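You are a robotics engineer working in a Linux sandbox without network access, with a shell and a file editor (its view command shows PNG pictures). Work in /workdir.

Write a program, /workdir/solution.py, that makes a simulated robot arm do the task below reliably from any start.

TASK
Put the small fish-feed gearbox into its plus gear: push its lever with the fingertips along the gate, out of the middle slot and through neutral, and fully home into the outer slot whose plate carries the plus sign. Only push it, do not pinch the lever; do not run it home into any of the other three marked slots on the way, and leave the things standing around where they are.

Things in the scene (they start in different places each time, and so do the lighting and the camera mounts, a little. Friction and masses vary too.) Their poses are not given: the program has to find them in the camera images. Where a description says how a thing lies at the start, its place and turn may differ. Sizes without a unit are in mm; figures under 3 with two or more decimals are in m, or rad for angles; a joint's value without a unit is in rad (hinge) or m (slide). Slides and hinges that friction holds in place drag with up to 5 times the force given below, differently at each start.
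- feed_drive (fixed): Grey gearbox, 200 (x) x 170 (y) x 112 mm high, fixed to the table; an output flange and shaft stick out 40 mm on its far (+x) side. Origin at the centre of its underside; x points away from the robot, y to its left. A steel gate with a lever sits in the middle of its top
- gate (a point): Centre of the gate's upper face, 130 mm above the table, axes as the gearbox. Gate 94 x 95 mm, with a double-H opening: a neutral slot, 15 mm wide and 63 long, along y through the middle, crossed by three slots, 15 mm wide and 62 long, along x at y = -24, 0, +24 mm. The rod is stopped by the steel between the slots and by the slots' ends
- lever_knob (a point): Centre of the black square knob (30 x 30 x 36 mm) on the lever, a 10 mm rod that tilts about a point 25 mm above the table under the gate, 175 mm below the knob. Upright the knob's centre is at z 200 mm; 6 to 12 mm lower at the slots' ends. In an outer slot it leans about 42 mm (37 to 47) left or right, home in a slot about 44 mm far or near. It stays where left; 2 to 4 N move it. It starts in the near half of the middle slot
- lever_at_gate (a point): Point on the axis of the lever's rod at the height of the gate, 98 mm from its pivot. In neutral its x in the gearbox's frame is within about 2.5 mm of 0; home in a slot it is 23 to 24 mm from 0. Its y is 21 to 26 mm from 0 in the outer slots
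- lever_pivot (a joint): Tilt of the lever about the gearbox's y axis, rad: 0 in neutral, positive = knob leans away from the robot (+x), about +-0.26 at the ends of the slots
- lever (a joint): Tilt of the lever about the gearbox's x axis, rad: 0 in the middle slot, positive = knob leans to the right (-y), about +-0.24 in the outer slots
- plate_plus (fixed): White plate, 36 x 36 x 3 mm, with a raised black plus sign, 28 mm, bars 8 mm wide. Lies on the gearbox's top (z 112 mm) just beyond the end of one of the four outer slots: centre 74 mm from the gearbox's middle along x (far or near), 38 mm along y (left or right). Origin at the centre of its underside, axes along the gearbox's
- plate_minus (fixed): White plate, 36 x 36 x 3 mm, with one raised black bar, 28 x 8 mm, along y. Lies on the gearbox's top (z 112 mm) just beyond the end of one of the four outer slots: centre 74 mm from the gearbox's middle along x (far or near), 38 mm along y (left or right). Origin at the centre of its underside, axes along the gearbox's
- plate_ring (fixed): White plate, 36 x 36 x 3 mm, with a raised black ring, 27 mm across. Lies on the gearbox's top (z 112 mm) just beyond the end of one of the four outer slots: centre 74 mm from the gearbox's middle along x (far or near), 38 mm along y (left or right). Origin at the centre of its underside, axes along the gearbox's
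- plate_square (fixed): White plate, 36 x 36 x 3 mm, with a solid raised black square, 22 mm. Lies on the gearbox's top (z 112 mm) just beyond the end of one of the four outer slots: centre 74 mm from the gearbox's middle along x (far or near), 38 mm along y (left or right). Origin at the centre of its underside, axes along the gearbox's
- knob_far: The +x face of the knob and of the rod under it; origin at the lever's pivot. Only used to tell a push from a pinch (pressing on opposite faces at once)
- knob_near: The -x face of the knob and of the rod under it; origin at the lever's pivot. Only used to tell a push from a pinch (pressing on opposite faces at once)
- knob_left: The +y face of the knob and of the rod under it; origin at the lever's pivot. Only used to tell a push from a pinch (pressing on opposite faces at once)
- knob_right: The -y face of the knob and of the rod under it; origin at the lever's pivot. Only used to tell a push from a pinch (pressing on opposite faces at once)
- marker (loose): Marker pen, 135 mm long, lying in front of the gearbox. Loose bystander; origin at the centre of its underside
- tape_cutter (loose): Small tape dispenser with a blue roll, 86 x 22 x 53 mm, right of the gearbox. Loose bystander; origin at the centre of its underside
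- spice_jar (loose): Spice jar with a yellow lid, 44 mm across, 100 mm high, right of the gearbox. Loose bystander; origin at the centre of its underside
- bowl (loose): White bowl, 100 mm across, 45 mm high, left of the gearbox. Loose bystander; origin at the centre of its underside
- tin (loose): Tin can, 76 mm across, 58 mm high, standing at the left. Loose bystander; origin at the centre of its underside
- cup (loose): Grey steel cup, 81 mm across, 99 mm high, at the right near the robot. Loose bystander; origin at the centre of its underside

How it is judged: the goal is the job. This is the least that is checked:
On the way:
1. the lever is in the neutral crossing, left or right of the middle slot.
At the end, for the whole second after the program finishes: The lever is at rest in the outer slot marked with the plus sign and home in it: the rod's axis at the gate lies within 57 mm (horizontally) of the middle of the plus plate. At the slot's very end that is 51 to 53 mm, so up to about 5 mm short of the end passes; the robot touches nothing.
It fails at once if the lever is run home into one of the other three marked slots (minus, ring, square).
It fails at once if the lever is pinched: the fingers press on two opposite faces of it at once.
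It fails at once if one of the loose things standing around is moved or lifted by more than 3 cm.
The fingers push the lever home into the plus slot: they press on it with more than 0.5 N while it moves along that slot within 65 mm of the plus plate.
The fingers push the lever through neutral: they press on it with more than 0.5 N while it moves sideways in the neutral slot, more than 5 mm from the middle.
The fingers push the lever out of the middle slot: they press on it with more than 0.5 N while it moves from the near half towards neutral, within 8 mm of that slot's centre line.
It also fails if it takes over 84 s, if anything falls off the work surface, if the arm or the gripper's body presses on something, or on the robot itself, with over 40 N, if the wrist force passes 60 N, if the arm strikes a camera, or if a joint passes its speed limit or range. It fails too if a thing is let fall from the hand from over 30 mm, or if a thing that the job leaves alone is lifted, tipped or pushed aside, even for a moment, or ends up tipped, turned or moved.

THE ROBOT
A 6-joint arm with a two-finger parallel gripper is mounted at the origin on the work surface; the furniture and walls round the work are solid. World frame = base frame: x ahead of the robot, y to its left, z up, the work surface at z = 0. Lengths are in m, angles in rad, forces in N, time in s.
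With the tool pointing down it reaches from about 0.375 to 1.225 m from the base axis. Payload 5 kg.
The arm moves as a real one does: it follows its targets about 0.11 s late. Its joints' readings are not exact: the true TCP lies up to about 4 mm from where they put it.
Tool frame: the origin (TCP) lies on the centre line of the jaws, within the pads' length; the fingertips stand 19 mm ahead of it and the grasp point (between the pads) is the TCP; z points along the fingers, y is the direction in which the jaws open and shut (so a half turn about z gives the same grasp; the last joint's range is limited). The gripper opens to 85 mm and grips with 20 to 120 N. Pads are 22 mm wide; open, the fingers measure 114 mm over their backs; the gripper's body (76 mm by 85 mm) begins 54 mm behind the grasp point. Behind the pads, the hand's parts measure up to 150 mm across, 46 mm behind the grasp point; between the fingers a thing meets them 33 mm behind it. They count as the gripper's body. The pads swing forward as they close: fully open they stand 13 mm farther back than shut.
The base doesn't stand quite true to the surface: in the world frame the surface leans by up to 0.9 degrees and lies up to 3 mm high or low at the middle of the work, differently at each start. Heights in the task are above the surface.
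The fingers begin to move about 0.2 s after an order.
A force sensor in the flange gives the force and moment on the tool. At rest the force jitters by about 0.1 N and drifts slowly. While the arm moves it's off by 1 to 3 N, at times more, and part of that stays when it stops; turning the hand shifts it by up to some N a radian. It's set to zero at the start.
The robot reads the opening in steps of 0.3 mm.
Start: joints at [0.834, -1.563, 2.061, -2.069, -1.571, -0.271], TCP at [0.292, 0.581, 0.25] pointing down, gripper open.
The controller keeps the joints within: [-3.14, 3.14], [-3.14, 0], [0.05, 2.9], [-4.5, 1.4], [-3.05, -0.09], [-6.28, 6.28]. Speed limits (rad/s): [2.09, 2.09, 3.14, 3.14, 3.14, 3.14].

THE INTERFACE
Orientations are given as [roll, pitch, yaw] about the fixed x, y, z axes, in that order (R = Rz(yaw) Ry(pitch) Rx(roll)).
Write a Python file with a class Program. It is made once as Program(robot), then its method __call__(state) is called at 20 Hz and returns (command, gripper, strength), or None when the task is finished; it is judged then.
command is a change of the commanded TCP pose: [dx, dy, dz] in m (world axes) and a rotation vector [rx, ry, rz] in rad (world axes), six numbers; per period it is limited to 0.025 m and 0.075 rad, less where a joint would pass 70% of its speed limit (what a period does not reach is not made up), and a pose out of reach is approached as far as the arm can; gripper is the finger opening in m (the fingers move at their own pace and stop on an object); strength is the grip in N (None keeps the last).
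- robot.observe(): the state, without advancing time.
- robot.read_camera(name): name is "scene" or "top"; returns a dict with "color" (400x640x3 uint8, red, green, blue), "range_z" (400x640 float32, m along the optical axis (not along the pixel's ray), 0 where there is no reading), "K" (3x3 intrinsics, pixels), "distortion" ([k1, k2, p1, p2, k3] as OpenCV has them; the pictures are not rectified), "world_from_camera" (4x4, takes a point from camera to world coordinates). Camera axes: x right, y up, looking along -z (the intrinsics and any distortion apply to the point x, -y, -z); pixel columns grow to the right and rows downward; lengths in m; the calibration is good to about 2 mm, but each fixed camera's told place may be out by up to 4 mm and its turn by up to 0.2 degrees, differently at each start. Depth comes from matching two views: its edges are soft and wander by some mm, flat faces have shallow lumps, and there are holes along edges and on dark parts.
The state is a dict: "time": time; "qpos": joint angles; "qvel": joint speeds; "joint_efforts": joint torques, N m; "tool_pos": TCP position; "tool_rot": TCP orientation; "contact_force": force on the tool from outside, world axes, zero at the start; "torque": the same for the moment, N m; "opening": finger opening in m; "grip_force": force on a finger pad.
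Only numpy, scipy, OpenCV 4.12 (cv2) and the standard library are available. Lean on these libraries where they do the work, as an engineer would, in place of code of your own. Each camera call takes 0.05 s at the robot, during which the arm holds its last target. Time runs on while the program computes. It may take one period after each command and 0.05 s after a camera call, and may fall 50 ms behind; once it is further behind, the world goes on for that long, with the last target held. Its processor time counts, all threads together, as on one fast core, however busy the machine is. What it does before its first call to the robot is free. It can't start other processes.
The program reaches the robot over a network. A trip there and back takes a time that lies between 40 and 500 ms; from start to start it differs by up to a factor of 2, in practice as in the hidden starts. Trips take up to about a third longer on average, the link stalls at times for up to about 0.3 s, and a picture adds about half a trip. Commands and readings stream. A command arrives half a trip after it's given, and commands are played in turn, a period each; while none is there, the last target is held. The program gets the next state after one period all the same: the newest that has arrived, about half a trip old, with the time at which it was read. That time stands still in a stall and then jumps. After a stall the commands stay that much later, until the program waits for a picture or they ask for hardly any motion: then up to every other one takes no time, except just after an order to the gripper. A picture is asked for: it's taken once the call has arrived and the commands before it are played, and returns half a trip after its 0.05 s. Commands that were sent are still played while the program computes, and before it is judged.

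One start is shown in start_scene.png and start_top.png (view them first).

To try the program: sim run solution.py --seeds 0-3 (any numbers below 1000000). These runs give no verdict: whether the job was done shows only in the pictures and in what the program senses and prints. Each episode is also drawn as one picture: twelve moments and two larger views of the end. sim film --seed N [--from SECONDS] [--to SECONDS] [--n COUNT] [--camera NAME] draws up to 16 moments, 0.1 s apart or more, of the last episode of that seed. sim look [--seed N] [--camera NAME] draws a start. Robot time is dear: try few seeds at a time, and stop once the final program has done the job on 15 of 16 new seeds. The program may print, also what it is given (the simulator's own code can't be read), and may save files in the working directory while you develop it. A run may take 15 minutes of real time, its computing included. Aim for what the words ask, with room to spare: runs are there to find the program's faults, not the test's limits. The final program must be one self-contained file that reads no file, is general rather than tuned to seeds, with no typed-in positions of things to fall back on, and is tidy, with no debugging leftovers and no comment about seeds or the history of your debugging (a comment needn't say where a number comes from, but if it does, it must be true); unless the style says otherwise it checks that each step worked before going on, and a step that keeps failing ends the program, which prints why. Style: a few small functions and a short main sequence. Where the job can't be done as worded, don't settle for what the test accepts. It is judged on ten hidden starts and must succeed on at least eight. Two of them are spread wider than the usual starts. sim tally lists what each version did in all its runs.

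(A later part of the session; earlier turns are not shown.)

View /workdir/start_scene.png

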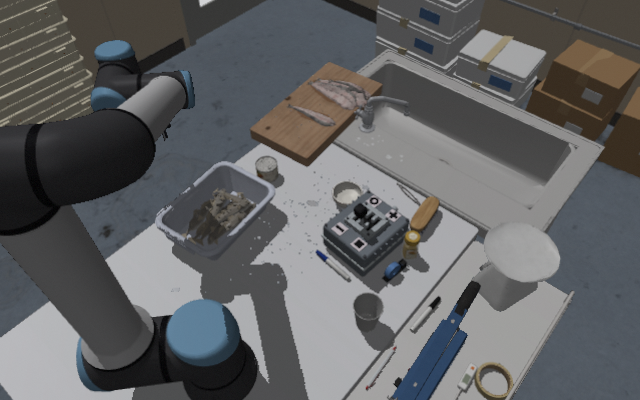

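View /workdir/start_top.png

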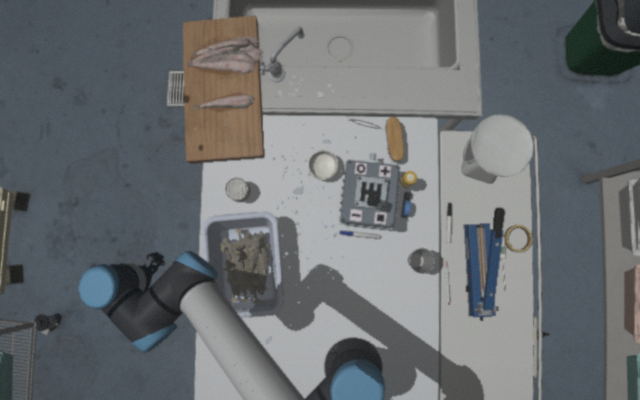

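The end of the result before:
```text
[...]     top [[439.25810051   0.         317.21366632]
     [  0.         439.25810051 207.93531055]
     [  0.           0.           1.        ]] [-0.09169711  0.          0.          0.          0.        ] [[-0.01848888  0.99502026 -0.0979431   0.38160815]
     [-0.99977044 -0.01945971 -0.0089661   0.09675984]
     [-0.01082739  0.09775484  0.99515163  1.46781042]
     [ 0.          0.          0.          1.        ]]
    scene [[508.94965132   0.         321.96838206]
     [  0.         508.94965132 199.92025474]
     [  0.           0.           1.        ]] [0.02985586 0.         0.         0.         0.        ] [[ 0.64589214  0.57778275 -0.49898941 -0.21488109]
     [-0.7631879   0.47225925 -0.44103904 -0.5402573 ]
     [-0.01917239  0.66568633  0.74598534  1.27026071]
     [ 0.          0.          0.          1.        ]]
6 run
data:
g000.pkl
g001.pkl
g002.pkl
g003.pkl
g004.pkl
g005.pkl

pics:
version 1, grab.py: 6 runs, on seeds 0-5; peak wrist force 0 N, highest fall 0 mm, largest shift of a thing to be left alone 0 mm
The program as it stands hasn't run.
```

```bash
cd /workdir; cat > v.py <<'E'
import pickle,numpy as np,cv2,glob
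def proj(c,P):
    T=np.linalg.inv(c['world_from_camera']); p=(P@T[:3,:3].T+T[:3,3])*[1,-1,-1]
    return cv2.projectPoints(p.reshape(-1,3),np.zeros(3),np.zeros(3),c['K'],np.array(c['distortion'],float))[0].reshape(-1,2)
rows=[]
for f in sorted(glob.glob('data/g*.pkl')):
    d=pickle.load(open(f,'rb')); r=[]
    for n in ('top','scene'):
        c=d[n][0]; u,v=proj(c,np.array([[.57,-.05,.11]]))[0].astype(int)
        h=64
        im=c['color'][v-h:v+h,u-h:u+h,::-1]
        z=c['range_z'][v-h:v+h,u-h:u+h]; m=np.median(z[z>0])
        zi=cv2.applyColorMap(np.clip((m-z+.05)/.28*255,0,255).astype(np.uint8),cv2.COLORMAP_JET); zi[z==0]=0
        r+=[cv2.resize(x,None,fx=3.5,fy=3.5,interpolation=cv2.INTER_CUBIC if x is im else 0) for x in(im,zi)]
    rows.append(np.hstack(r))
cv2.imwrite('a.png',np.vstack(rows[:3]));cv2.imwrite('b.png',np.vstack(rows[3:]))
E
python3 v.py
```

View /workdir/a.png

View /workdir/b.png

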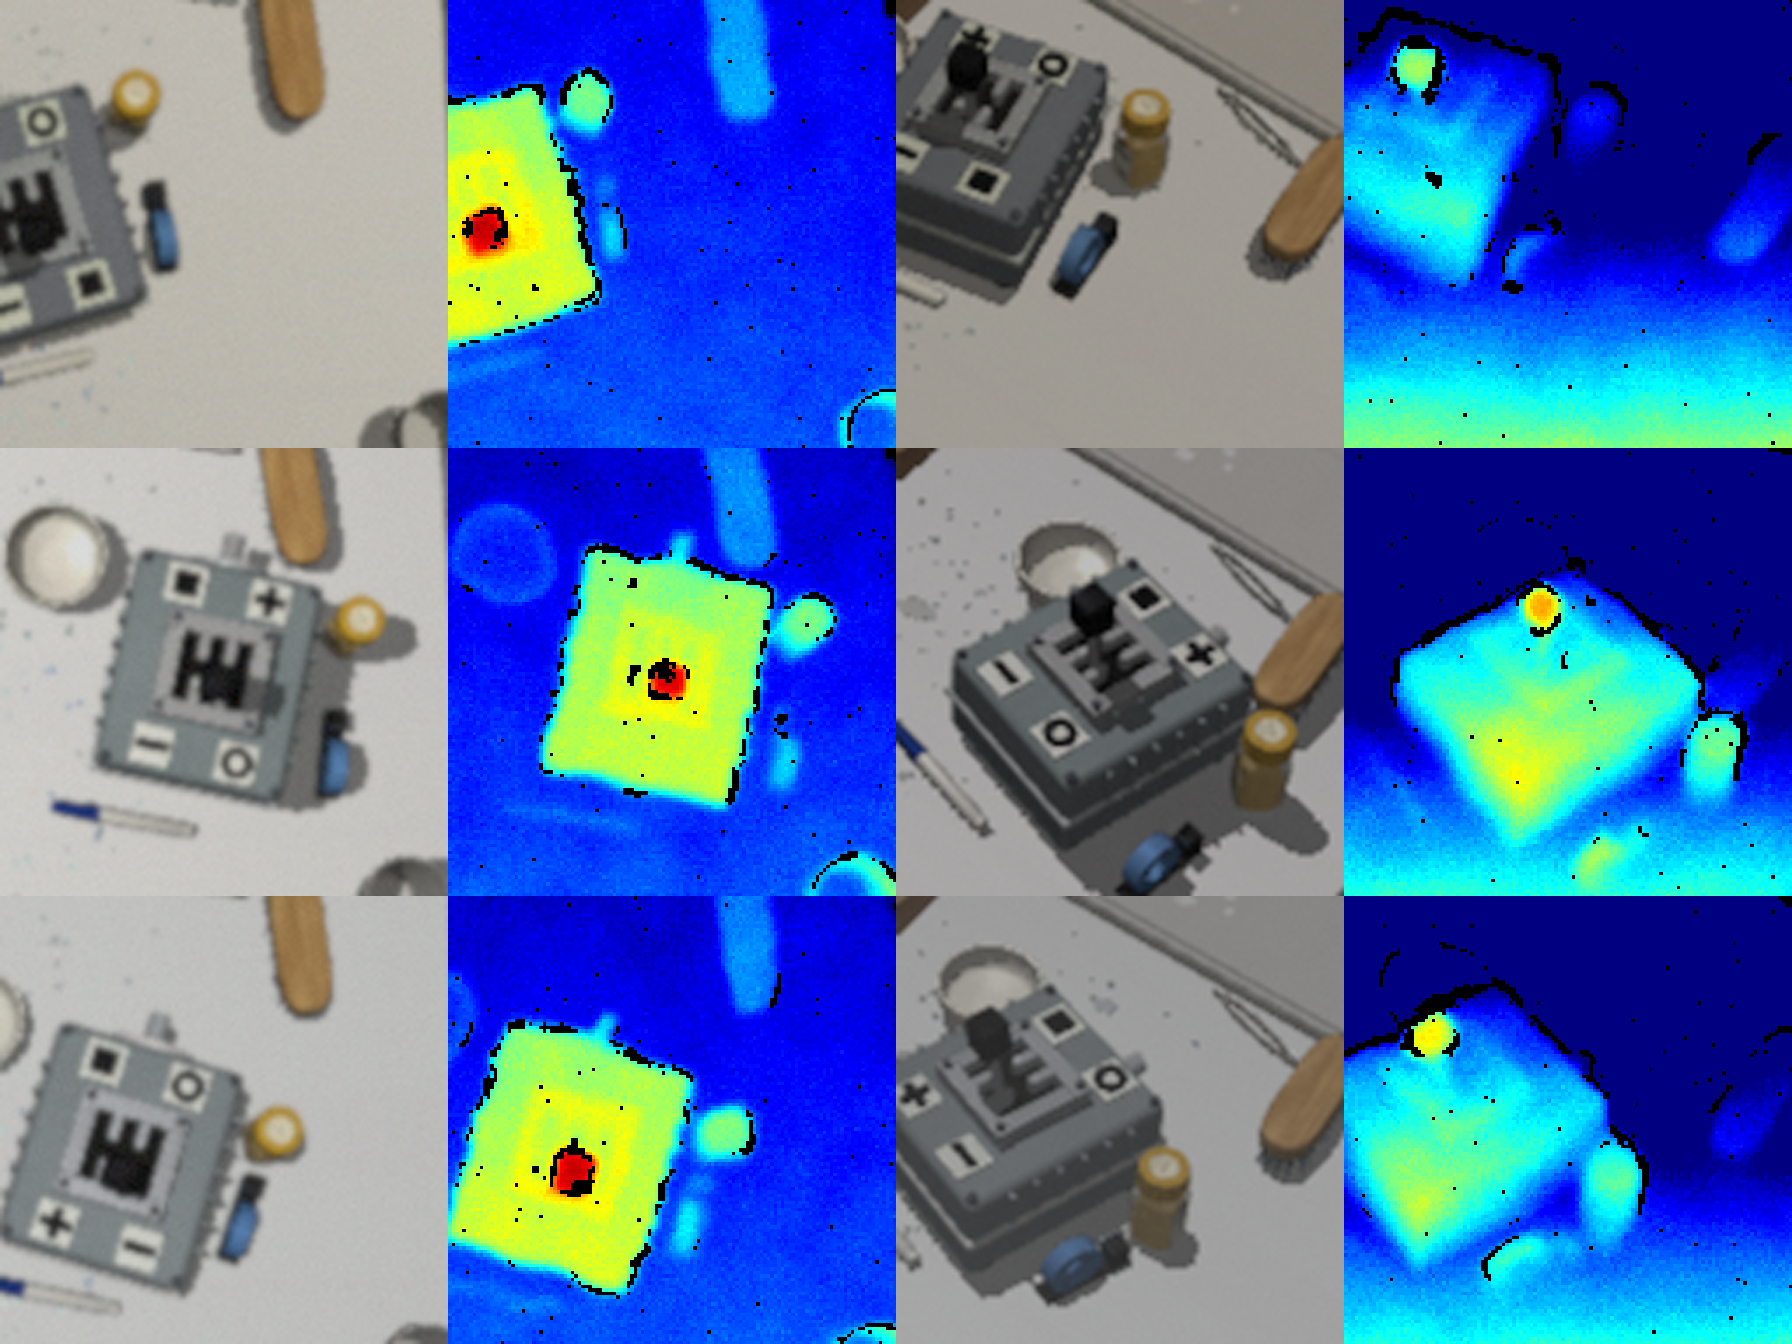

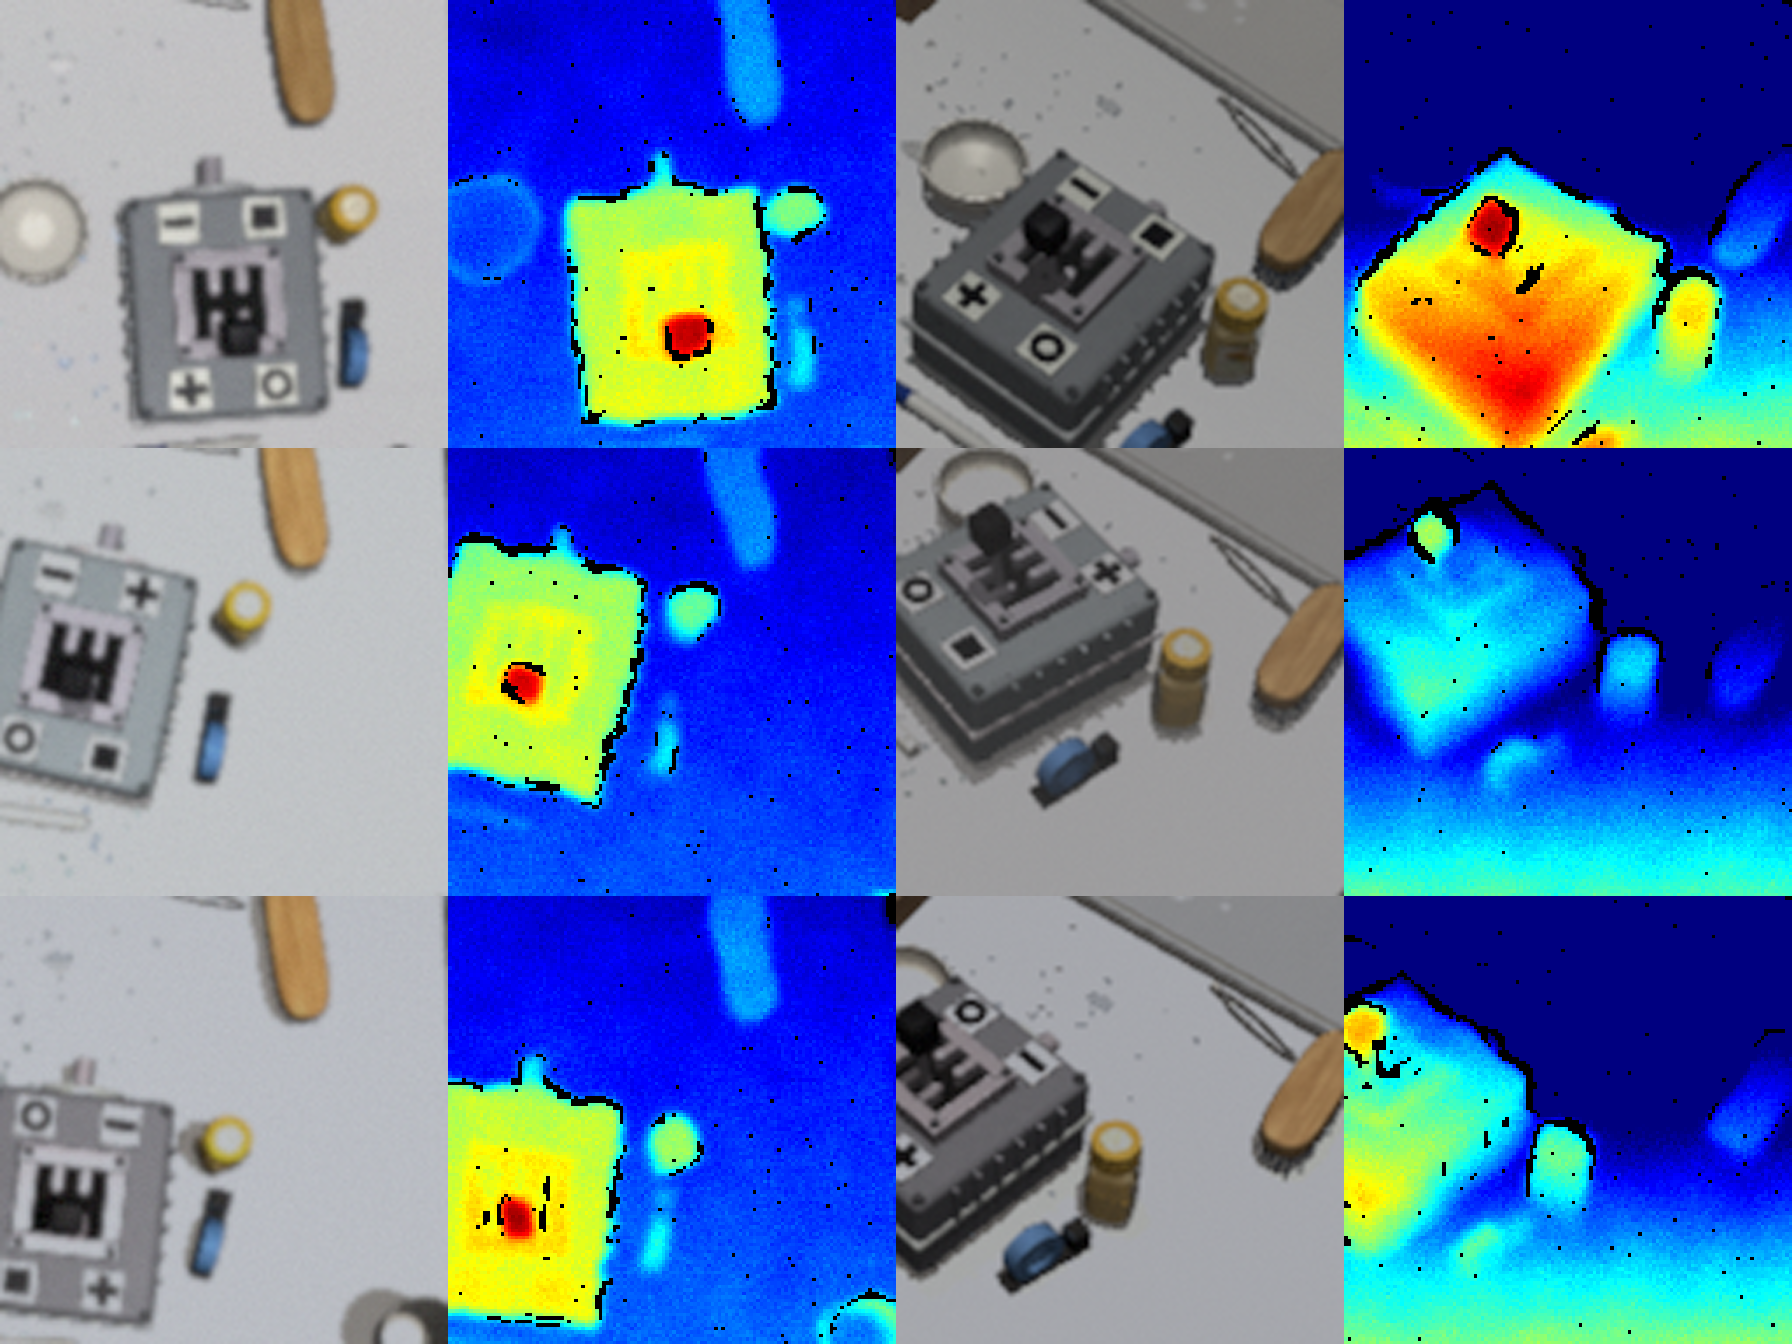

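```bash
cd /workdir; cat > p0.py <<'E'
import pickle,numpy as np,cv2,glob
from v import proj
def cloud(c):
    v,u=np.mgrid[:400,:640]
    n=cv2.undistortPoints(np.stack([u,v],-1).reshape(-1,1,2).astype(np.float32),c['K'],np.array(c['distortion'],float)).reshape(400,640,2)
    z=c['range_z']; p=np.dstack([n[...,0]*z,-n[...,1]*z,-z]); T=c['world_from_camera']
    P=p@T[:3,:3].T+T[:3,3]; P[z==0]=np.nan; return P
rows=[]
for f in sorted(glob.glob('data/g*.pkl')):
    d=pickle.load(open(f,'rb')); r=[]
    for n in ('top','scene'):
        c=d[n][0]; P=cloud(c)
        dz=(d[n][0]['range_z']-d[n][1]['range_z']); ok=(d[n][0]['range_z']>0)&(d[n][1]['range_z']>0)
        dc=d[n][0]['color'].astype(float)-d[n][1]['color']
        m=(P[...,0]>.3)&(P[...,0]<.85)&(abs(P[...,1]-.1)<.3)
        Q=P[m&(abs(P[...,2])<.02)]
        for t in(.01,.005,.004):
            A=np.c_[Q[:,:2]-[.6,.05],np.ones(len(Q))]; w=np.linalg.lstsq(A,Q[:,2],rcond=None)[0]; e=Q[:,2]-A@w; Q=Q[abs(e)<t]
        H=P[...,2]-((P[...,:2]-[.6,.05])@w[:2]+w[2])
        mm=(m&(H>.095)&(H<.25)).astype(np.uint8); mm=cv2.morphologyEx(mm,cv2.MORPH_OPEN,np.ones((3,3)))
        k,l,s,_=cv2.connectedComponentsWithStats(mm); b=l==1+np.argmax(s[1:,4])
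        R=cv2.minAreaRect((P[b&(H<.14)][:,:2]*1000).astype(np.float32))
        kn=P[b&(H>.17)] if (b&(H>.17)).any() else P[m&(H>.17)&(H<.24)]
        print(f,n,'dz',np.median(abs(dz[ok&m])).round(4),'dc',dc.std().round(1),'plane',(w*1000).round(1),e.std().round(4),'top',np.median(H[b&(H<.122)]).round(4),np.round(np.hstack(R),1),len(kn),(kn.mean(0)*1000).round(1))
        u,v=proj(c,np.array([[R[0][0]/1e3,R[0][1]/1e3,.13]]))[0].astype(int)
        im=np.mean([x['color'] for x in d[n]],0)[v-44:v+44,u-44:u+44,::-1]
        r.append(cv2.resize(np.clip(im*1.5,0,255).astype(np.uint8),None,fx=6,fy=6,interpolation=0))
    rows.append(np.vstack(r))
cv2.imwrite('a.png',np.hstack(rows[:3]));cv2.imwrite('b.png',np.hstack(rows[3:]))
E
python3 p0.py
```

View /workdir/a.png

```text
data/g000.pkl top dz 0.0034 dc 2.2 plane [-14.3   3.4  -3.8] 0.0026 top 0.1125 [584.3 125.4 198.6 172.3  14.5] 73 [557.9 118.6 200.4]
data/g000.pkl scene dz 0.0043 dc 1.1 plane [-8.5  3.7  3.3] 0.0026 top 0.1121 [585.5 125.6 214.1 176.9  15.2] 104 [559.7 113.3 200.2]
data/g001.pkl top dz 0.0034 dc 2.1 plane [ 3.1 11.9  5.3] 0.0026 top 0.1124 [572.3 -37.5 166.7 199.3  75.2] 47 [550.6 -36.  203.1]
data/g001.pkl scene dz 0.0042 dc 1.1 plane [ 5.9 18.1 -1.6] 0.0026 top 0.1118 [567.6 -28.4 178.8 208.8  76.8] 90 [551.1 -26.2 197.3]
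data/g002.pkl top dz 0.0033 dc 2.1 plane [-1.8  8.7  0.7] 0.0026 top 0.1126 [544.9  42.4 172.4 201.3  71.9] 77 [519.2  46.8 205.6]
data/g002.pkl scene dz 0.0044 dc 1.1 plane [-4.8 16.4  8.1] 0.0027 top 0.1125 [535.8  44.2 180.6 207.5  72.6] 100 [505.1  45.8 209.4]
data/g003.pkl top dz 0.0034 dc 2.2 plane [10.   0.7 -5.7] 0.0026 top 0.1121 [509.  -46.4 205.3 167.9   3.4] 104 [471.8 -47.6 195.4]
data/g003.pkl scene dz 0.0043 dc 1.2 plane [16.7 -0.6  1.4] 0.0026 top 0.1116 [502.1 -43.6 211.5 180.6   5.5] 117 [466.5 -43.8 195.9]
data/g004.pkl top dz 0.0034 dc 2.2 plane [-10.3  -0.1  -0.7] 0.0026 top 0.1126 [583.2  78.  170.4 199.   75.4] 69 [557.   85.4 199.7]
data/g004.pkl scene dz 0.0042 dc 1.1 plane [-7.1 -3.6  5.4] 0.0026 top 0.1127 [579.1  79.5 180.3 207.9  76.4] 86 [548.8  86.8 203.8]
data/g005.pkl top dz 0.0035 dc 2.2 plane [-4.4 17.2 -3. ] 0.0026 top 0.1116 [505.3  94.2 161.2 203.8  82.4] 75 [481.   94.4 196.4]
data/g005.pkl scene dz 0.0042 dc 1.1 plane [-1.9 16.8 -0.3] 0.0026 top 0.1117 [502.7  96.  177.2 207.1  83.8] 135 [480.8  97.3 199.7]
```

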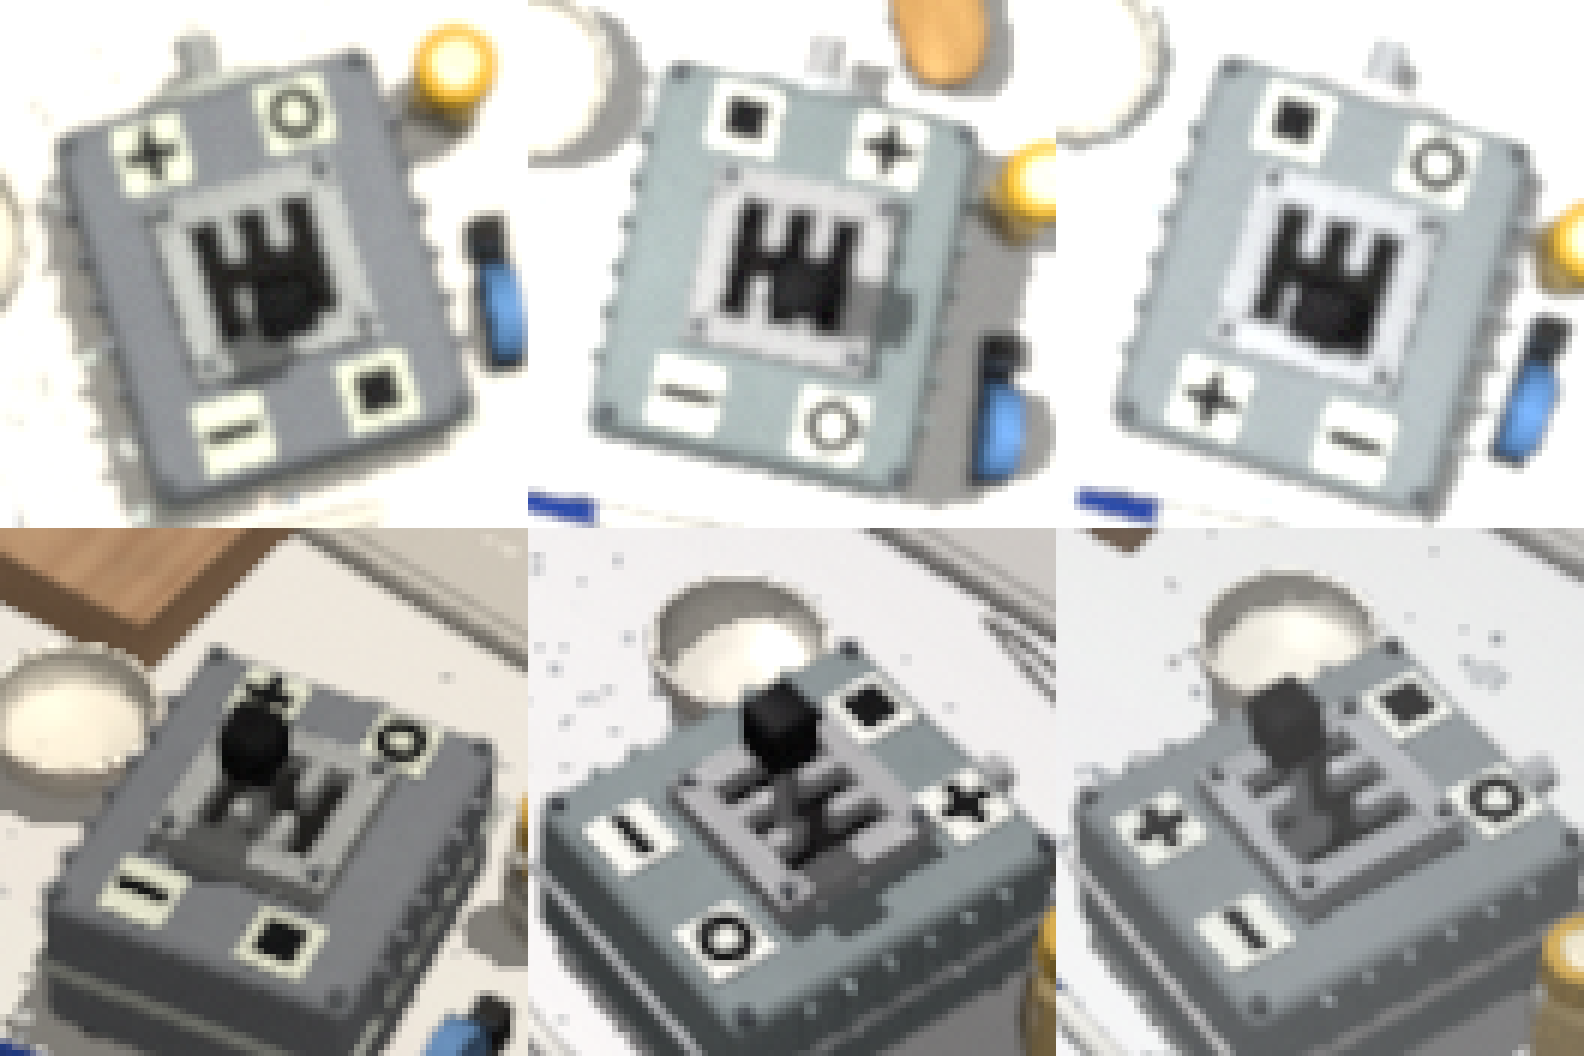

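```bash
cd /workdir; cat > per.py <<'E'
import itertools
import cv2
import numpy as np
from scipy import ndimage, optimize
from scipy.spatial.transform import Rotation

BOX_SIZE = np.array([0.200, 0.170])
BOX_TOP = 0.112
SIGN_HEIGHT = 0.116
PLATES = np.array([[0.074, 0.038], [0.074, -0.038], [-0.074, 0.038], [-0.074, -0.038]])
SIGNS = ("plus", "minus", "ring", "square")
PIVOT = np.array([0.0, 0.0, 0.025])
LEVER = 0.175
KNOB_HALF = np.array([0.015, 0.015, 0.018])
class Failure(Exception): pass

def transform(frame, points):
    return points @ frame[:3, :3].T + frame[:3, 3]

def project(shot, points):
    local = transform(np.linalg.inv(shot["world_from_camera"]), points.reshape(-1, 3)) * [1, -1, -1]
    pixels, _ = cv2.projectPoints(local, np.zeros(3), np.zeros(3), shot["K"], np.asarray(shot["distortion"], float))
    return pixels.reshape(points.shape[:-1] + (2,))

def point_cloud(shot):
    rows, cols = np.nonzero(shot["range_z"])
    pixels = np.column_stack([cols, rows]).astype(np.float32)[:, None]
    rays = cv2.undistortPoints(pixels, shot["K"], np.asarray(shot["distortion"], float))[:, 0]
    local = np.column_stack([rays[:, 0], -rays[:, 1], -np.ones(len(rays))])
    return transform(shot["world_from_camera"], local * shot["range_z"][rows, cols, None])

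def brightness(shot, pixels):
    grey = shot["color"].mean(axis=2, dtype=np.float32)
    return ndimage.map_coordinates(grey, [pixels[..., 1], pixels[..., 0]], order=1)

def rough_box(cloud):
    cell = 0.005
    reach = np.hypot(cloud[:, 0], cloud[:, 1])
    top = cloud[(abs(cloud[:, 2] - BOX_TOP - 0.008) < 0.025) & (reach < 1.2) & (cloud[:, 0] > 0.2), :2]
    corner = top.min(axis=0)
    cells = ((top - corner) / cell).astype(int)
    grid = np.zeros(cells.max(axis=0) + 1, np.uint8)
    grid[tuple(cells.T)] = 1
    grid = ndimage.binary_opening(ndimage.binary_fill_holes(ndimage.binary_closing(np.pad(grid, 2))), np.ones((9, 9)))[2:-2,2:-2]
    labels, count = ndimage.label(grid)
    best=[]
    for label in range(1, count + 1):
        points = top[labels[tuple(cells.T)] == label].astype(np.float32)
        centre, size, angle = cv2.minAreaRect(points)
        yaw = np.radians(angle if size[0] > size[1] else angle + 90)
        best.append((abs(np.sort(size)[::-1] - BOX_SIZE).max(), centre, (yaw + np.pi / 2) % np.pi - np.pi / 2))
    best.sort()
    #print([(round(b[0],3),np.round(b[1],2)) for b in best])
    return np.array(best[0][1]), best[0][2]

def frame_on_table(cloud, centre, yaw):
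    near = cloud[(np.linalg.norm(cloud[:, :2] - centre, axis=1) < 0.3) & (abs(cloud[:, 2]) < 0.02)]
    for band in (0.010, 0.006, 0.005, 0.005):
        terms = np.column_stack([near[:, :2] - centre, np.ones(len(near))])
        plane = np.linalg.lstsq(terms, near[:, 2], rcond=None)[0]
        near = near[abs(terms @ plane - near[:, 2]) < band]
    frame = np.eye(4)
    frame[:3, :3] = Rotation.from_euler("zxy", [yaw, plane[1], -plane[0]]).as_matrix()
    frame[:3, 3] = [*centre, plane[2]]
    return frame

def sign_template(sign):
    x, y = abs(np.mgrid[-21:21.1:0.25, -21:21.1:0.25])
    bar = (x < 4) & (y < 14)
    black = {"plus": bar | bar.T, "minus": bar, "ring": abs(np.hypot(x, y) - 10.5) < 3, "square": np.maximum(x, y) < 11}[sign]
    image = np.where(np.maximum(x, y) < 18, 1.0 - black, 0.45).astype(np.float32)
    return cv2.GaussianBlur(image, (0, 0), 8)[::4, ::4]

def match_plates(shot, frame):
    """scores[plate, sign], shifts"""
    slack = 18
    patch = np.moveaxis(np.mgrid[-21 - slack:22 + slack, -21 - slack:22 + slack], 0, -1) / 1000
    scores, places = np.zeros((4, 4)), np.zeros((4, 4, 2))
    for i, plate in enumerate(PLATES):
        points = np.dstack([plate + patch, np.full(patch.shape[:2], SIGN_HEIGHT)])
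        image = brightness(shot, project(shot, transform(frame, points)))
        for j, sign in enumerate(SIGNS):
            match = cv2.matchTemplate(image, sign_template(sign), cv2.TM_CCOEFF_NORMED)
            scores[i, j] = match.max()
            peak = np.maximum(match - (match.max() - 0.05), 0)
            places[i, j] = plate + (np.array(ndimage.center_of_mass(peak)) - slack) / 1000
    return scores, places

def align(frame, model, seen):
    m, s = model - model.mean(0), seen - seen.mean(0)
    turn = np.arctan2((m[:, 0] * s[:, 1] - m[:, 1] * s[:, 0]).sum(), (m * s).sum())
    step = np.eye(4)
    step[:3, :3] = Rotation.from_euler("z", turn).as_matrix()
    step[:2, 3] = seen.mean(0) - step[:2, :2] @ model.mean(0)
    return frame @ step, (seen - model @ step[:2, :2].T - step[:2, 3])

def lever_rotation(knob):
    side = -np.arcsin(knob[1] / LEVER)
    return Rotation.from_euler("xy", [side, np.arcsin(knob[0] / (LEVER * np.cos(side)))]).as_matrix()

CORNERS = np.array(list(itertools.product((-1, 1), repeat=3)))
def knob_outline(shot, frame, knob, bevel=0.003):
    pts = np.vstack([CORNERS * (KNOB_HALF - bevel * (1 - e)) for e in np.eye(3)])
    corners = PIVOT + (pts + [0, 0, LEVER]) @ lever_rotation(knob).T
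    return cv2.convexHull(project(shot, transform(frame, corners)).astype(np.float32))[:, 0]

def edge_score(shot, grey, frame, knob, bevel):
    hull = knob_outline(shot, frame, knob, bevel)
    edge = np.roll(hull, -1, axis=0) - hull
    length = np.linalg.norm(edge, axis=1)
    normal = edge[:, ::-1] * [1, -1] / (length[:, None]+1e-9)
    p = hull + np.linspace(0.1, 0.9, 5)[:, None, None] * edge
    f = lambda q: ndimage.map_coordinates(grey, [q[..., 1], q[..., 0]], order=1)
    c = f(p + 0.8 * normal) - f(p - 0.8 * normal)
    return np.average((np.sign(c)*np.sqrt(abs(c))).mean(0), weights=length)

def rough_knob(cloud, frame):
    p = transform(np.linalg.inv(frame), cloud)
    p = p[(abs(p[:, :2]) < 0.08).all(axis=1) & (abs(p[:, 2] - 0.2) < 0.03)]
    return p
E
cat > t1.py <<'E'
import pickle,glob,time
from per import *
np.set_printoptions(precision=2,suppress=True,linewidth=160)
ims=[]
for f in sorted(glob.glob('data/g*.pkl')):
    d=pickle.load(open(f,'rb')); print(f)
    c,y=rough_box(point_cloud(d['top'][0])); r=[]
    for n in ('top','scene'):
        s=d[n][0]; t=time.process_time(); cl=point_cloud(s); F=frame_on_table(cl,c,y)
        for it in range(2):
            sc,pl=match_plates(s,F); i,j=optimize.linear_sum_assignment(-sc)
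            good=sc[i,j]>sc[i,j].max()-.15
            F,res=align(F,PLATES[good],pl[i,j][good])
        o=sc.copy();o[i,j]=0
        print(' ',n,j,sc[i,j],o.max(1),'res',abs(res).max()*1e3,F[:3,3]*1e3,np.degrees(np.arctan2(F[1,0],F[0,0])).round(2),np.degrees(y).round(1),round(time.process_time()-t,2))
        p=rough_knob(cl,F); k0=p.mean(0)[:2]; print('     depth',p.mean(0)*1e3,len(p))
        for bev in (.005,.001,.003):
          out=[]
          for s in d[n][:2]:
            g=s['color'].mean(2)
            R=optimize.minimize(lambda k:-edge_score(s,g,F,k,bev),k0,method='Nelder-Mead',options=dict(initial_simplex=k0+np.array([[-3,-3],[4,0],[0,4]])*1e-3,xatol=1e-4,fatol=1))
            out+=[R.x*1e3,round(-R.fun,2)]
          print('     edge',bev,*out)
        h=knob_outline(s,F,R.x); u,v=h.mean(0).astype(int)
        im=cv2.resize(np.clip(s['color'][v-16:v+16,u-16:u+16,::-1]*2.,0,255).astype(np.uint8),None,fx=10,fy=10,interpolation=0)
        cv2.polylines(im,[((h-[u-16,v-16]+.5)*10).astype(np.int32)],True,(0,0,255)); r.append(im)
    ims.append(np.vstack(r))
cv2.imwrite('a.png',np.hstack(ims))
E
python3 t1.py
```

View /workdir/a.png

```text
data/g000.pkl
  top [0 2 1 3] [0.97 0.97 0.95 0.97] [0.73 0.52 0.65 0.75] res 0.13326971140716418 [582.29 127.89  -3.5 ] 15.38 14.1 0.84
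     depth [-28.81  -2.16 202.57] 79
     edge 0.005 [-29.22  -2.98] 4.69 [-28.93  -3.04] 4.7
     edge 0.001 [-28.4   -7.01] 4.63 [-28.51  -6.44] 4.67
     edge 0.003 [-27.85  -7.51] 4.55 [-27.81  -7.32] 4.65
  scene [0 2 1 3] [0.45 0.78 0.95 0.98] [0.41 0.45 0.7  0.69] res 0.34559208764347904 [584.97 122.78   3.57] 15.56 14.1 0.75
     depth [-27.61  -0.53 196.17] 106
     edge 0.005 [-30.64  -1.45] 6.16 [-30.79  -1.83] 6.17
     edge 0.001 [-22.54   2.9 ] 3.94 [-23.44  -0.78] 3.72
     edge 0.003 [-32.11  -2.74] 5.12 [-32.19  -2.84] 5.15
data/g001.pkl
  top [3 0 1 2] [0.96 0.96 0.97 0.92] [0.74 0.75 0.65 0.38] res 0.4101658397126263 [572.03 -32.89   3.8 ] -14.03 -12.7 0.97
     depth [-19.4   -5.31 198.66] 54
     edge 0.005 [-21.07  -3.74] 5.48 [-21.11  -3.69] 5.43
     edge 0.001 [-20.86  -5.65] 5.91 [-20.1   -4.89] 5.76
     edge 0.003 [-20.03  -3.83] 5.81 [-20.71  -4.04] 5.74
  scene [3 0 1 2] [0.93 0.94 0.98 0.93] [0.64 0.71 0.71 0.5 ] res 0.3108760704325537 [569.26 -27.39  -3.3 ] -13.93 -12.7 0.74
     depth [-17.89   0.83 200.31] 91
     edge 0.005 [-19.53  -0.29] 8.03 [-19.61  -0.4 ] 8.04
     edge 0.001 [-17.69   0.6 ] 6.85 [-17.81   0.64] 6.87
     edge 0.003 [-19.19  -0.04] 7.69 [-19.17  -0.03] 7.7
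data/g002.pkl
  top [3 2 0 1] [0.96 0.94 0.97 0.98] [0.73 0.42 0.75 0.7 ] res 0.17924489424304796 [541.95  43.81   0.64] -16.8 -15.9 0.66
     depth [-22.98  -1.99 204.63] 80
     edge 0.005 [-24.46  -4.97] 5.24 [-24.23  -6.66] 5.26
     edge 0.001 [-24.15  -6.4 ] 5.63 [-24.24  -7.52] 5.51
     edge 0.003 [-24.02  -5.77] 5.47 [-23.86  -7.56] 5.49
  scene [3 2 0 1] [0.94 0.89 0.96 0.97] [0.64 0.47 0.73 0.68] res 0.3599535745285199 [533.64  42.35   8.1 ] -16.7 -15.9 0.58
     depth [-29.02   0.03 200.63] 107
     edge 0.005 [-25.19   0.88] 6.49 [-25.24   0.9 ] 6.5
     edge 0.001 [-26.96  -1.28] 5.46 [-26.58  -2.42] 5.48
     edge 0.003 [-25.71  -0.08] 6.09 [-25.71  -0.02] 6.12
data/g003.pkl
  top [1 3 0 2] [0.95 0.97 0.96 0.92] [0.65 0.73 0.72 0.37] res 0.3231236285822711 [505.56 -47.49  -7.24] 2.97 2.0 0.89
     depth [-31.16   1.86 202.77] 105
     edge 0.005 [-34.47   0.83] 6.21 [-34.81   1.67] 6.25
     edge 0.001 [-34.86   1.21] 6.27 [-34.84   1.42] 6.25
     edge 0.003 [-34.73   1.39] 6.3 [-34.63   1.46] 6.28
  scene [1 3 0 2] [0.9  0.96 0.98 0.96] [0.68 0.65 0.71 0.51] res 0.8320512604031056 [505.1  -44.57  -0.81] 2.78 2.0 0.58
     depth [-33.88   4.79 196.8 ] 121
     edge 0.005 [-33.78   1.42] 6.2 [-33.81   1.36] 6.21
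     edge 0.001 [-34.45   1.71] 4.44 [-34.51   1.61] 4.48
     edge 0.003 [-34.12   1.44] 5.48 [-34.15   1.35] 5.51
data/g004.pkl
  top [1 0 2 3] [0.96 0.93 0.92 0.93] [0.71 0.73 0.48 0.68] res 0.2185277450426487 [579.95  79.34  -0.65] -14.6 -13.1 0.97
     depth [-25.72  -0.06 199.73] 71
     edge 0.005 [-23.59  14.43] 4.95 [-21.16  13.55] 5.03
     edge 0.001 [-22.43  12.58] 5.09 [-21.25  12.85] 5.26
     edge 0.003 [-21.62  13.7 ] 5.14 [-21.71  13.49] 5.25
  scene [1 0 2 3] [0.9  0.93 0.89 0.97] [0.67 0.72 0.49 0.65] res 0.413600757768428 [578.56  77.82   5.17] -14.51 -13.1 0.58
     depth [-32.23   0.4  198.24] 87
     edge 0.005 [-25.04   1.7 ] 6.83 [-25.09   1.92] 6.82
     edge 0.001 [-26.56  -1.37] 5.3 [-26.72  -1.52] 5.31
     edge 0.003 [-25.64   0.15] 6.2 [-25.7    0.17] 6.17
data/g005.pkl
  top [2 1 3 0] [0.95 0.97 0.97 0.96] [0.5  0.69 0.74 0.76] res 0.48391826139636274 [501.09  95.45  -2.05] -7.48 -5.1 0.86
     depth [-20.65  -0.35 198.4 ] 75
     edge 0.005 [-18.62  14.96] 5.82 [-18.72  14.16] 5.82
     edge 0.001 [-18.15  13.62] 5.8 [-18.16  13.46] 5.93
     edge 0.003 [-18.34  14.39] 5.93 [-17.62  13.46] 6.07
  scene [2 1 3 0] [0.85 0.95 0.98 0.97] [0.49 0.7  0.69 0.71] res 0.43418511247633396 [501.4   94.98   0.63] -7.18 -5.1 0.58
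     depth [-21.1    3.23 199.02] 135
     edge 0.005 [-19.9    1.48] 7.72 [-19.83   1.37] 7.7
     edge 0.001 [-19.62  -0.49] 6.84 [-18.26   0.36] 6.91
     edge 0.003 [-19.17   0.78] 7.57 [-19.26   0.75] 7.56
```

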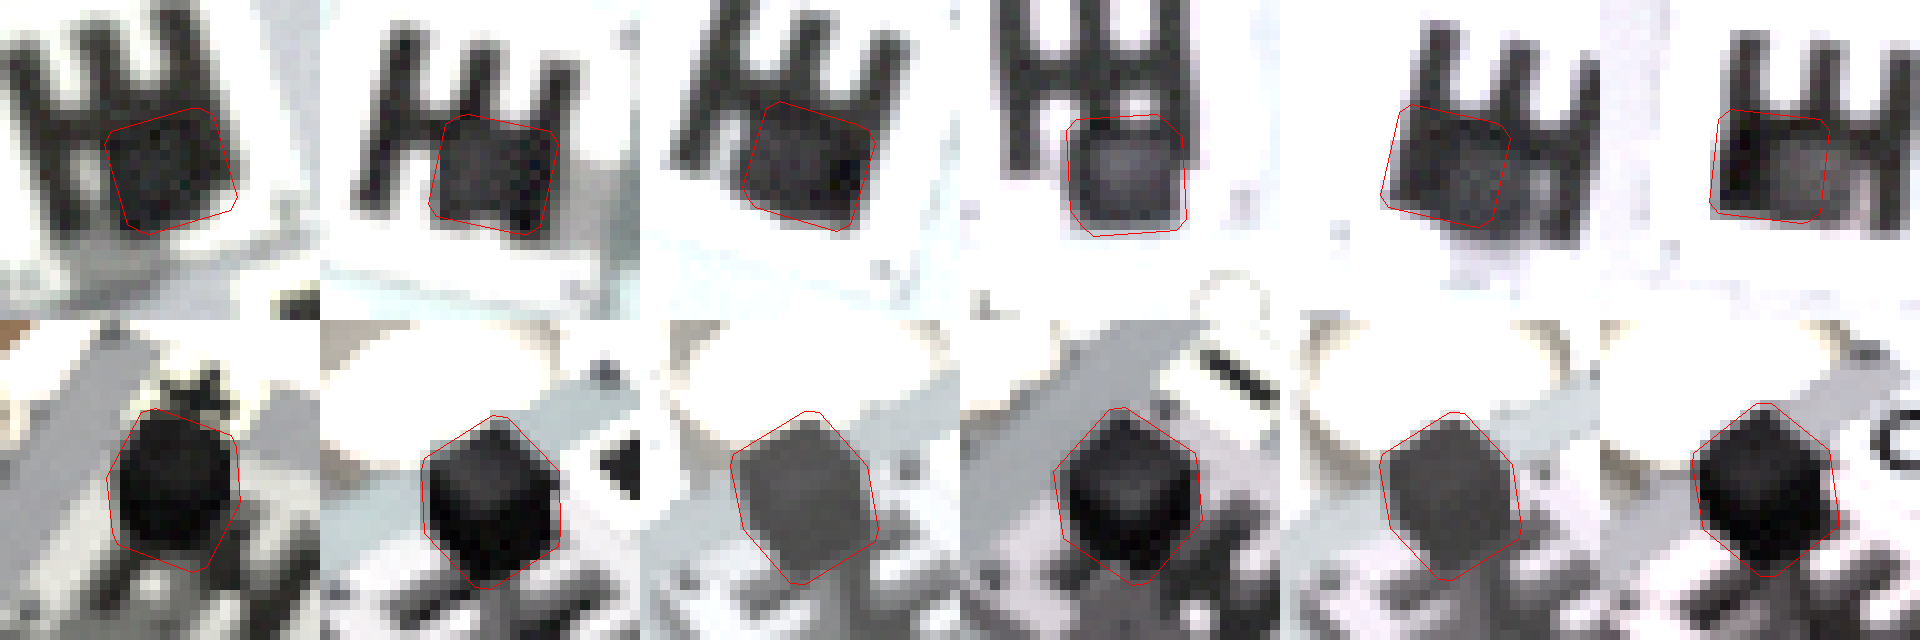

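```bash
cd /workdir; cat > t2.py <<'E'
import pickle,glob,time
from per import *
np.set_printoptions(precision=2,suppress=True,linewidth=160)
ims=[]
for f in sorted(glob.glob('data/g*.pkl')):
    d=pickle.load(open(f,'rb')); print(f)
    c,y=rough_box(point_cloud(d['top'][0])); r=[]
    for n in ('top','scene'):
        s=d[n][0]; cl=point_cloud(s); F=frame_on_table(cl,c,y)
        for it in range(2):
            sc,pl=match_plates(s,F); i,j=optimize.linear_sum_assignment(-sc)
            good=sc[i,j]>sc[i,j].max()-.15
            F,res=align(F,PLATES[good],pl[i,j][good])
        L=transform(np.linalg.inv(F),cl)
        top=L[(abs(L[:,0])<.09)&(abs(L[:,1])>.058)&(abs(L[:,1])<.075)&(abs(L[:,2]-.112)<.01)]
        print(n,F[:2,2]*1e3,np.median(top[:,2])*1e3)
        L=L[(abs(L[:,:2])<.45).all(1)]
        im=np.zeros((300,300),np.uint8); ij=((.45-L[:,:2])/.003).astype(int).clip(0,299); im[ij[:,0],ij[:,1]]=np.clip(128+L[:,2]*6000,1,255)
        r.append(cv2.applyColorMap(im,cv2.COLORMAP_JET))
    k0=rough_knob(cl,F).mean(0)[:2]; g=s['color'].mean(2)
    for bev in (.003,.004,.005,.006,.007,.008):
        R=optimize.minimize(lambda k:-edge_score(s,g,F,k,bev),k0,method='Nelder-Mead',options=dict(initial_simplex=k0+np.array([[-3,-3],[4,0],[0,4]])*1e-3,xatol=1e-4,fatol=1))
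        print('   ',bev,R.x*1e3,round(-R.fun,2))
    ims.append(np.vstack(r))
cv2.imwrite('a.png',np.hstack(ims))
E
python3 t2.py
```

View /workdir/a.png

```text
data/g000.pkl
top [14.96 -1.07] 111.4311387424179
scene [ 7.37 -5.22] 111.95836739222254
    0.003 [-32.11  -2.74] 5.12
    0.004 [-31.32  -1.43] 5.7
    0.005 [-30.64  -1.45] 6.16
    0.006 [-30.3  -1.6] 6.43
    0.007 [-29.79  -1.48] 6.47
    0.008 [-29.66  -1.3 ] 6.29
data/g001.pkl
top [ -1.55 -13.02] 112.73933237735851
scene [ -4.6 -19.7] 112.09495688517396
    0.003 [-19.19  -0.04] 7.69
    0.004 [-19.55  -0.3 ] 7.96
    0.005 [-19.53  -0.29] 8.03
    0.006 [-19.5   -0.15] 7.83
    0.007 [-19.38  -0.76] 7.43
    0.008 [-19.58  -0.26] 6.73
data/g002.pkl
top [  0.66 -10.14] 111.25679989423732
scene [  2.4  -18.38] 112.02948294909191
    0.003 [-25.71  -0.08] 6.09
    0.004 [-25.5    0.61] 6.35
    0.005 [-25.19   0.88] 6.49
    0.006 [-25.11   1.31] 6.5
    0.007 [-24.93   1.45] 6.35
    0.008 [-24.75   1.77] 6.0
data/g003.pkl
top [-12.33  -2.85] 111.72927470141039
scene [-20.97  -8.95] 113.11223496427516
    0.003 [-34.12   1.44] 5.48
    0.004 [-34.12   1.55] 5.91
    0.005 [-33.78   1.42] 6.2
    0.006 [-33.53   1.47] 6.33
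    0.007 [-33.41   1.51] 6.26
    0.008 [-33.47   1.52] 5.95
data/g004.pkl
top [9.9  0.02] 112.12262207054698
scene [8.42 4.14] 111.52248498736867
    0.003 [-25.64   0.15] 6.2
    0.004 [-25.26   1.11] 6.59
    0.005 [-25.04   1.7 ] 6.83
    0.006 [-24.87   1.95] 6.89
    0.007 [-24.91   2.27] 6.72
    0.008 [-24.54   2.75] 6.45
data/g005.pkl
top [  1.99 -17.06] 110.09137846865985
scene [ -0.16 -17.93] 111.91491960343528
    0.003 [-19.17   0.78] 7.57
    0.004 [-19.59   1.13] 7.72
    0.005 [-19.9    1.48] 7.72
    0.006 [-19.73   2.14] 7.67
    0.007 [-19.85   2.56] 7.38
    0.008 [-19.62   3.28] 6.85
```

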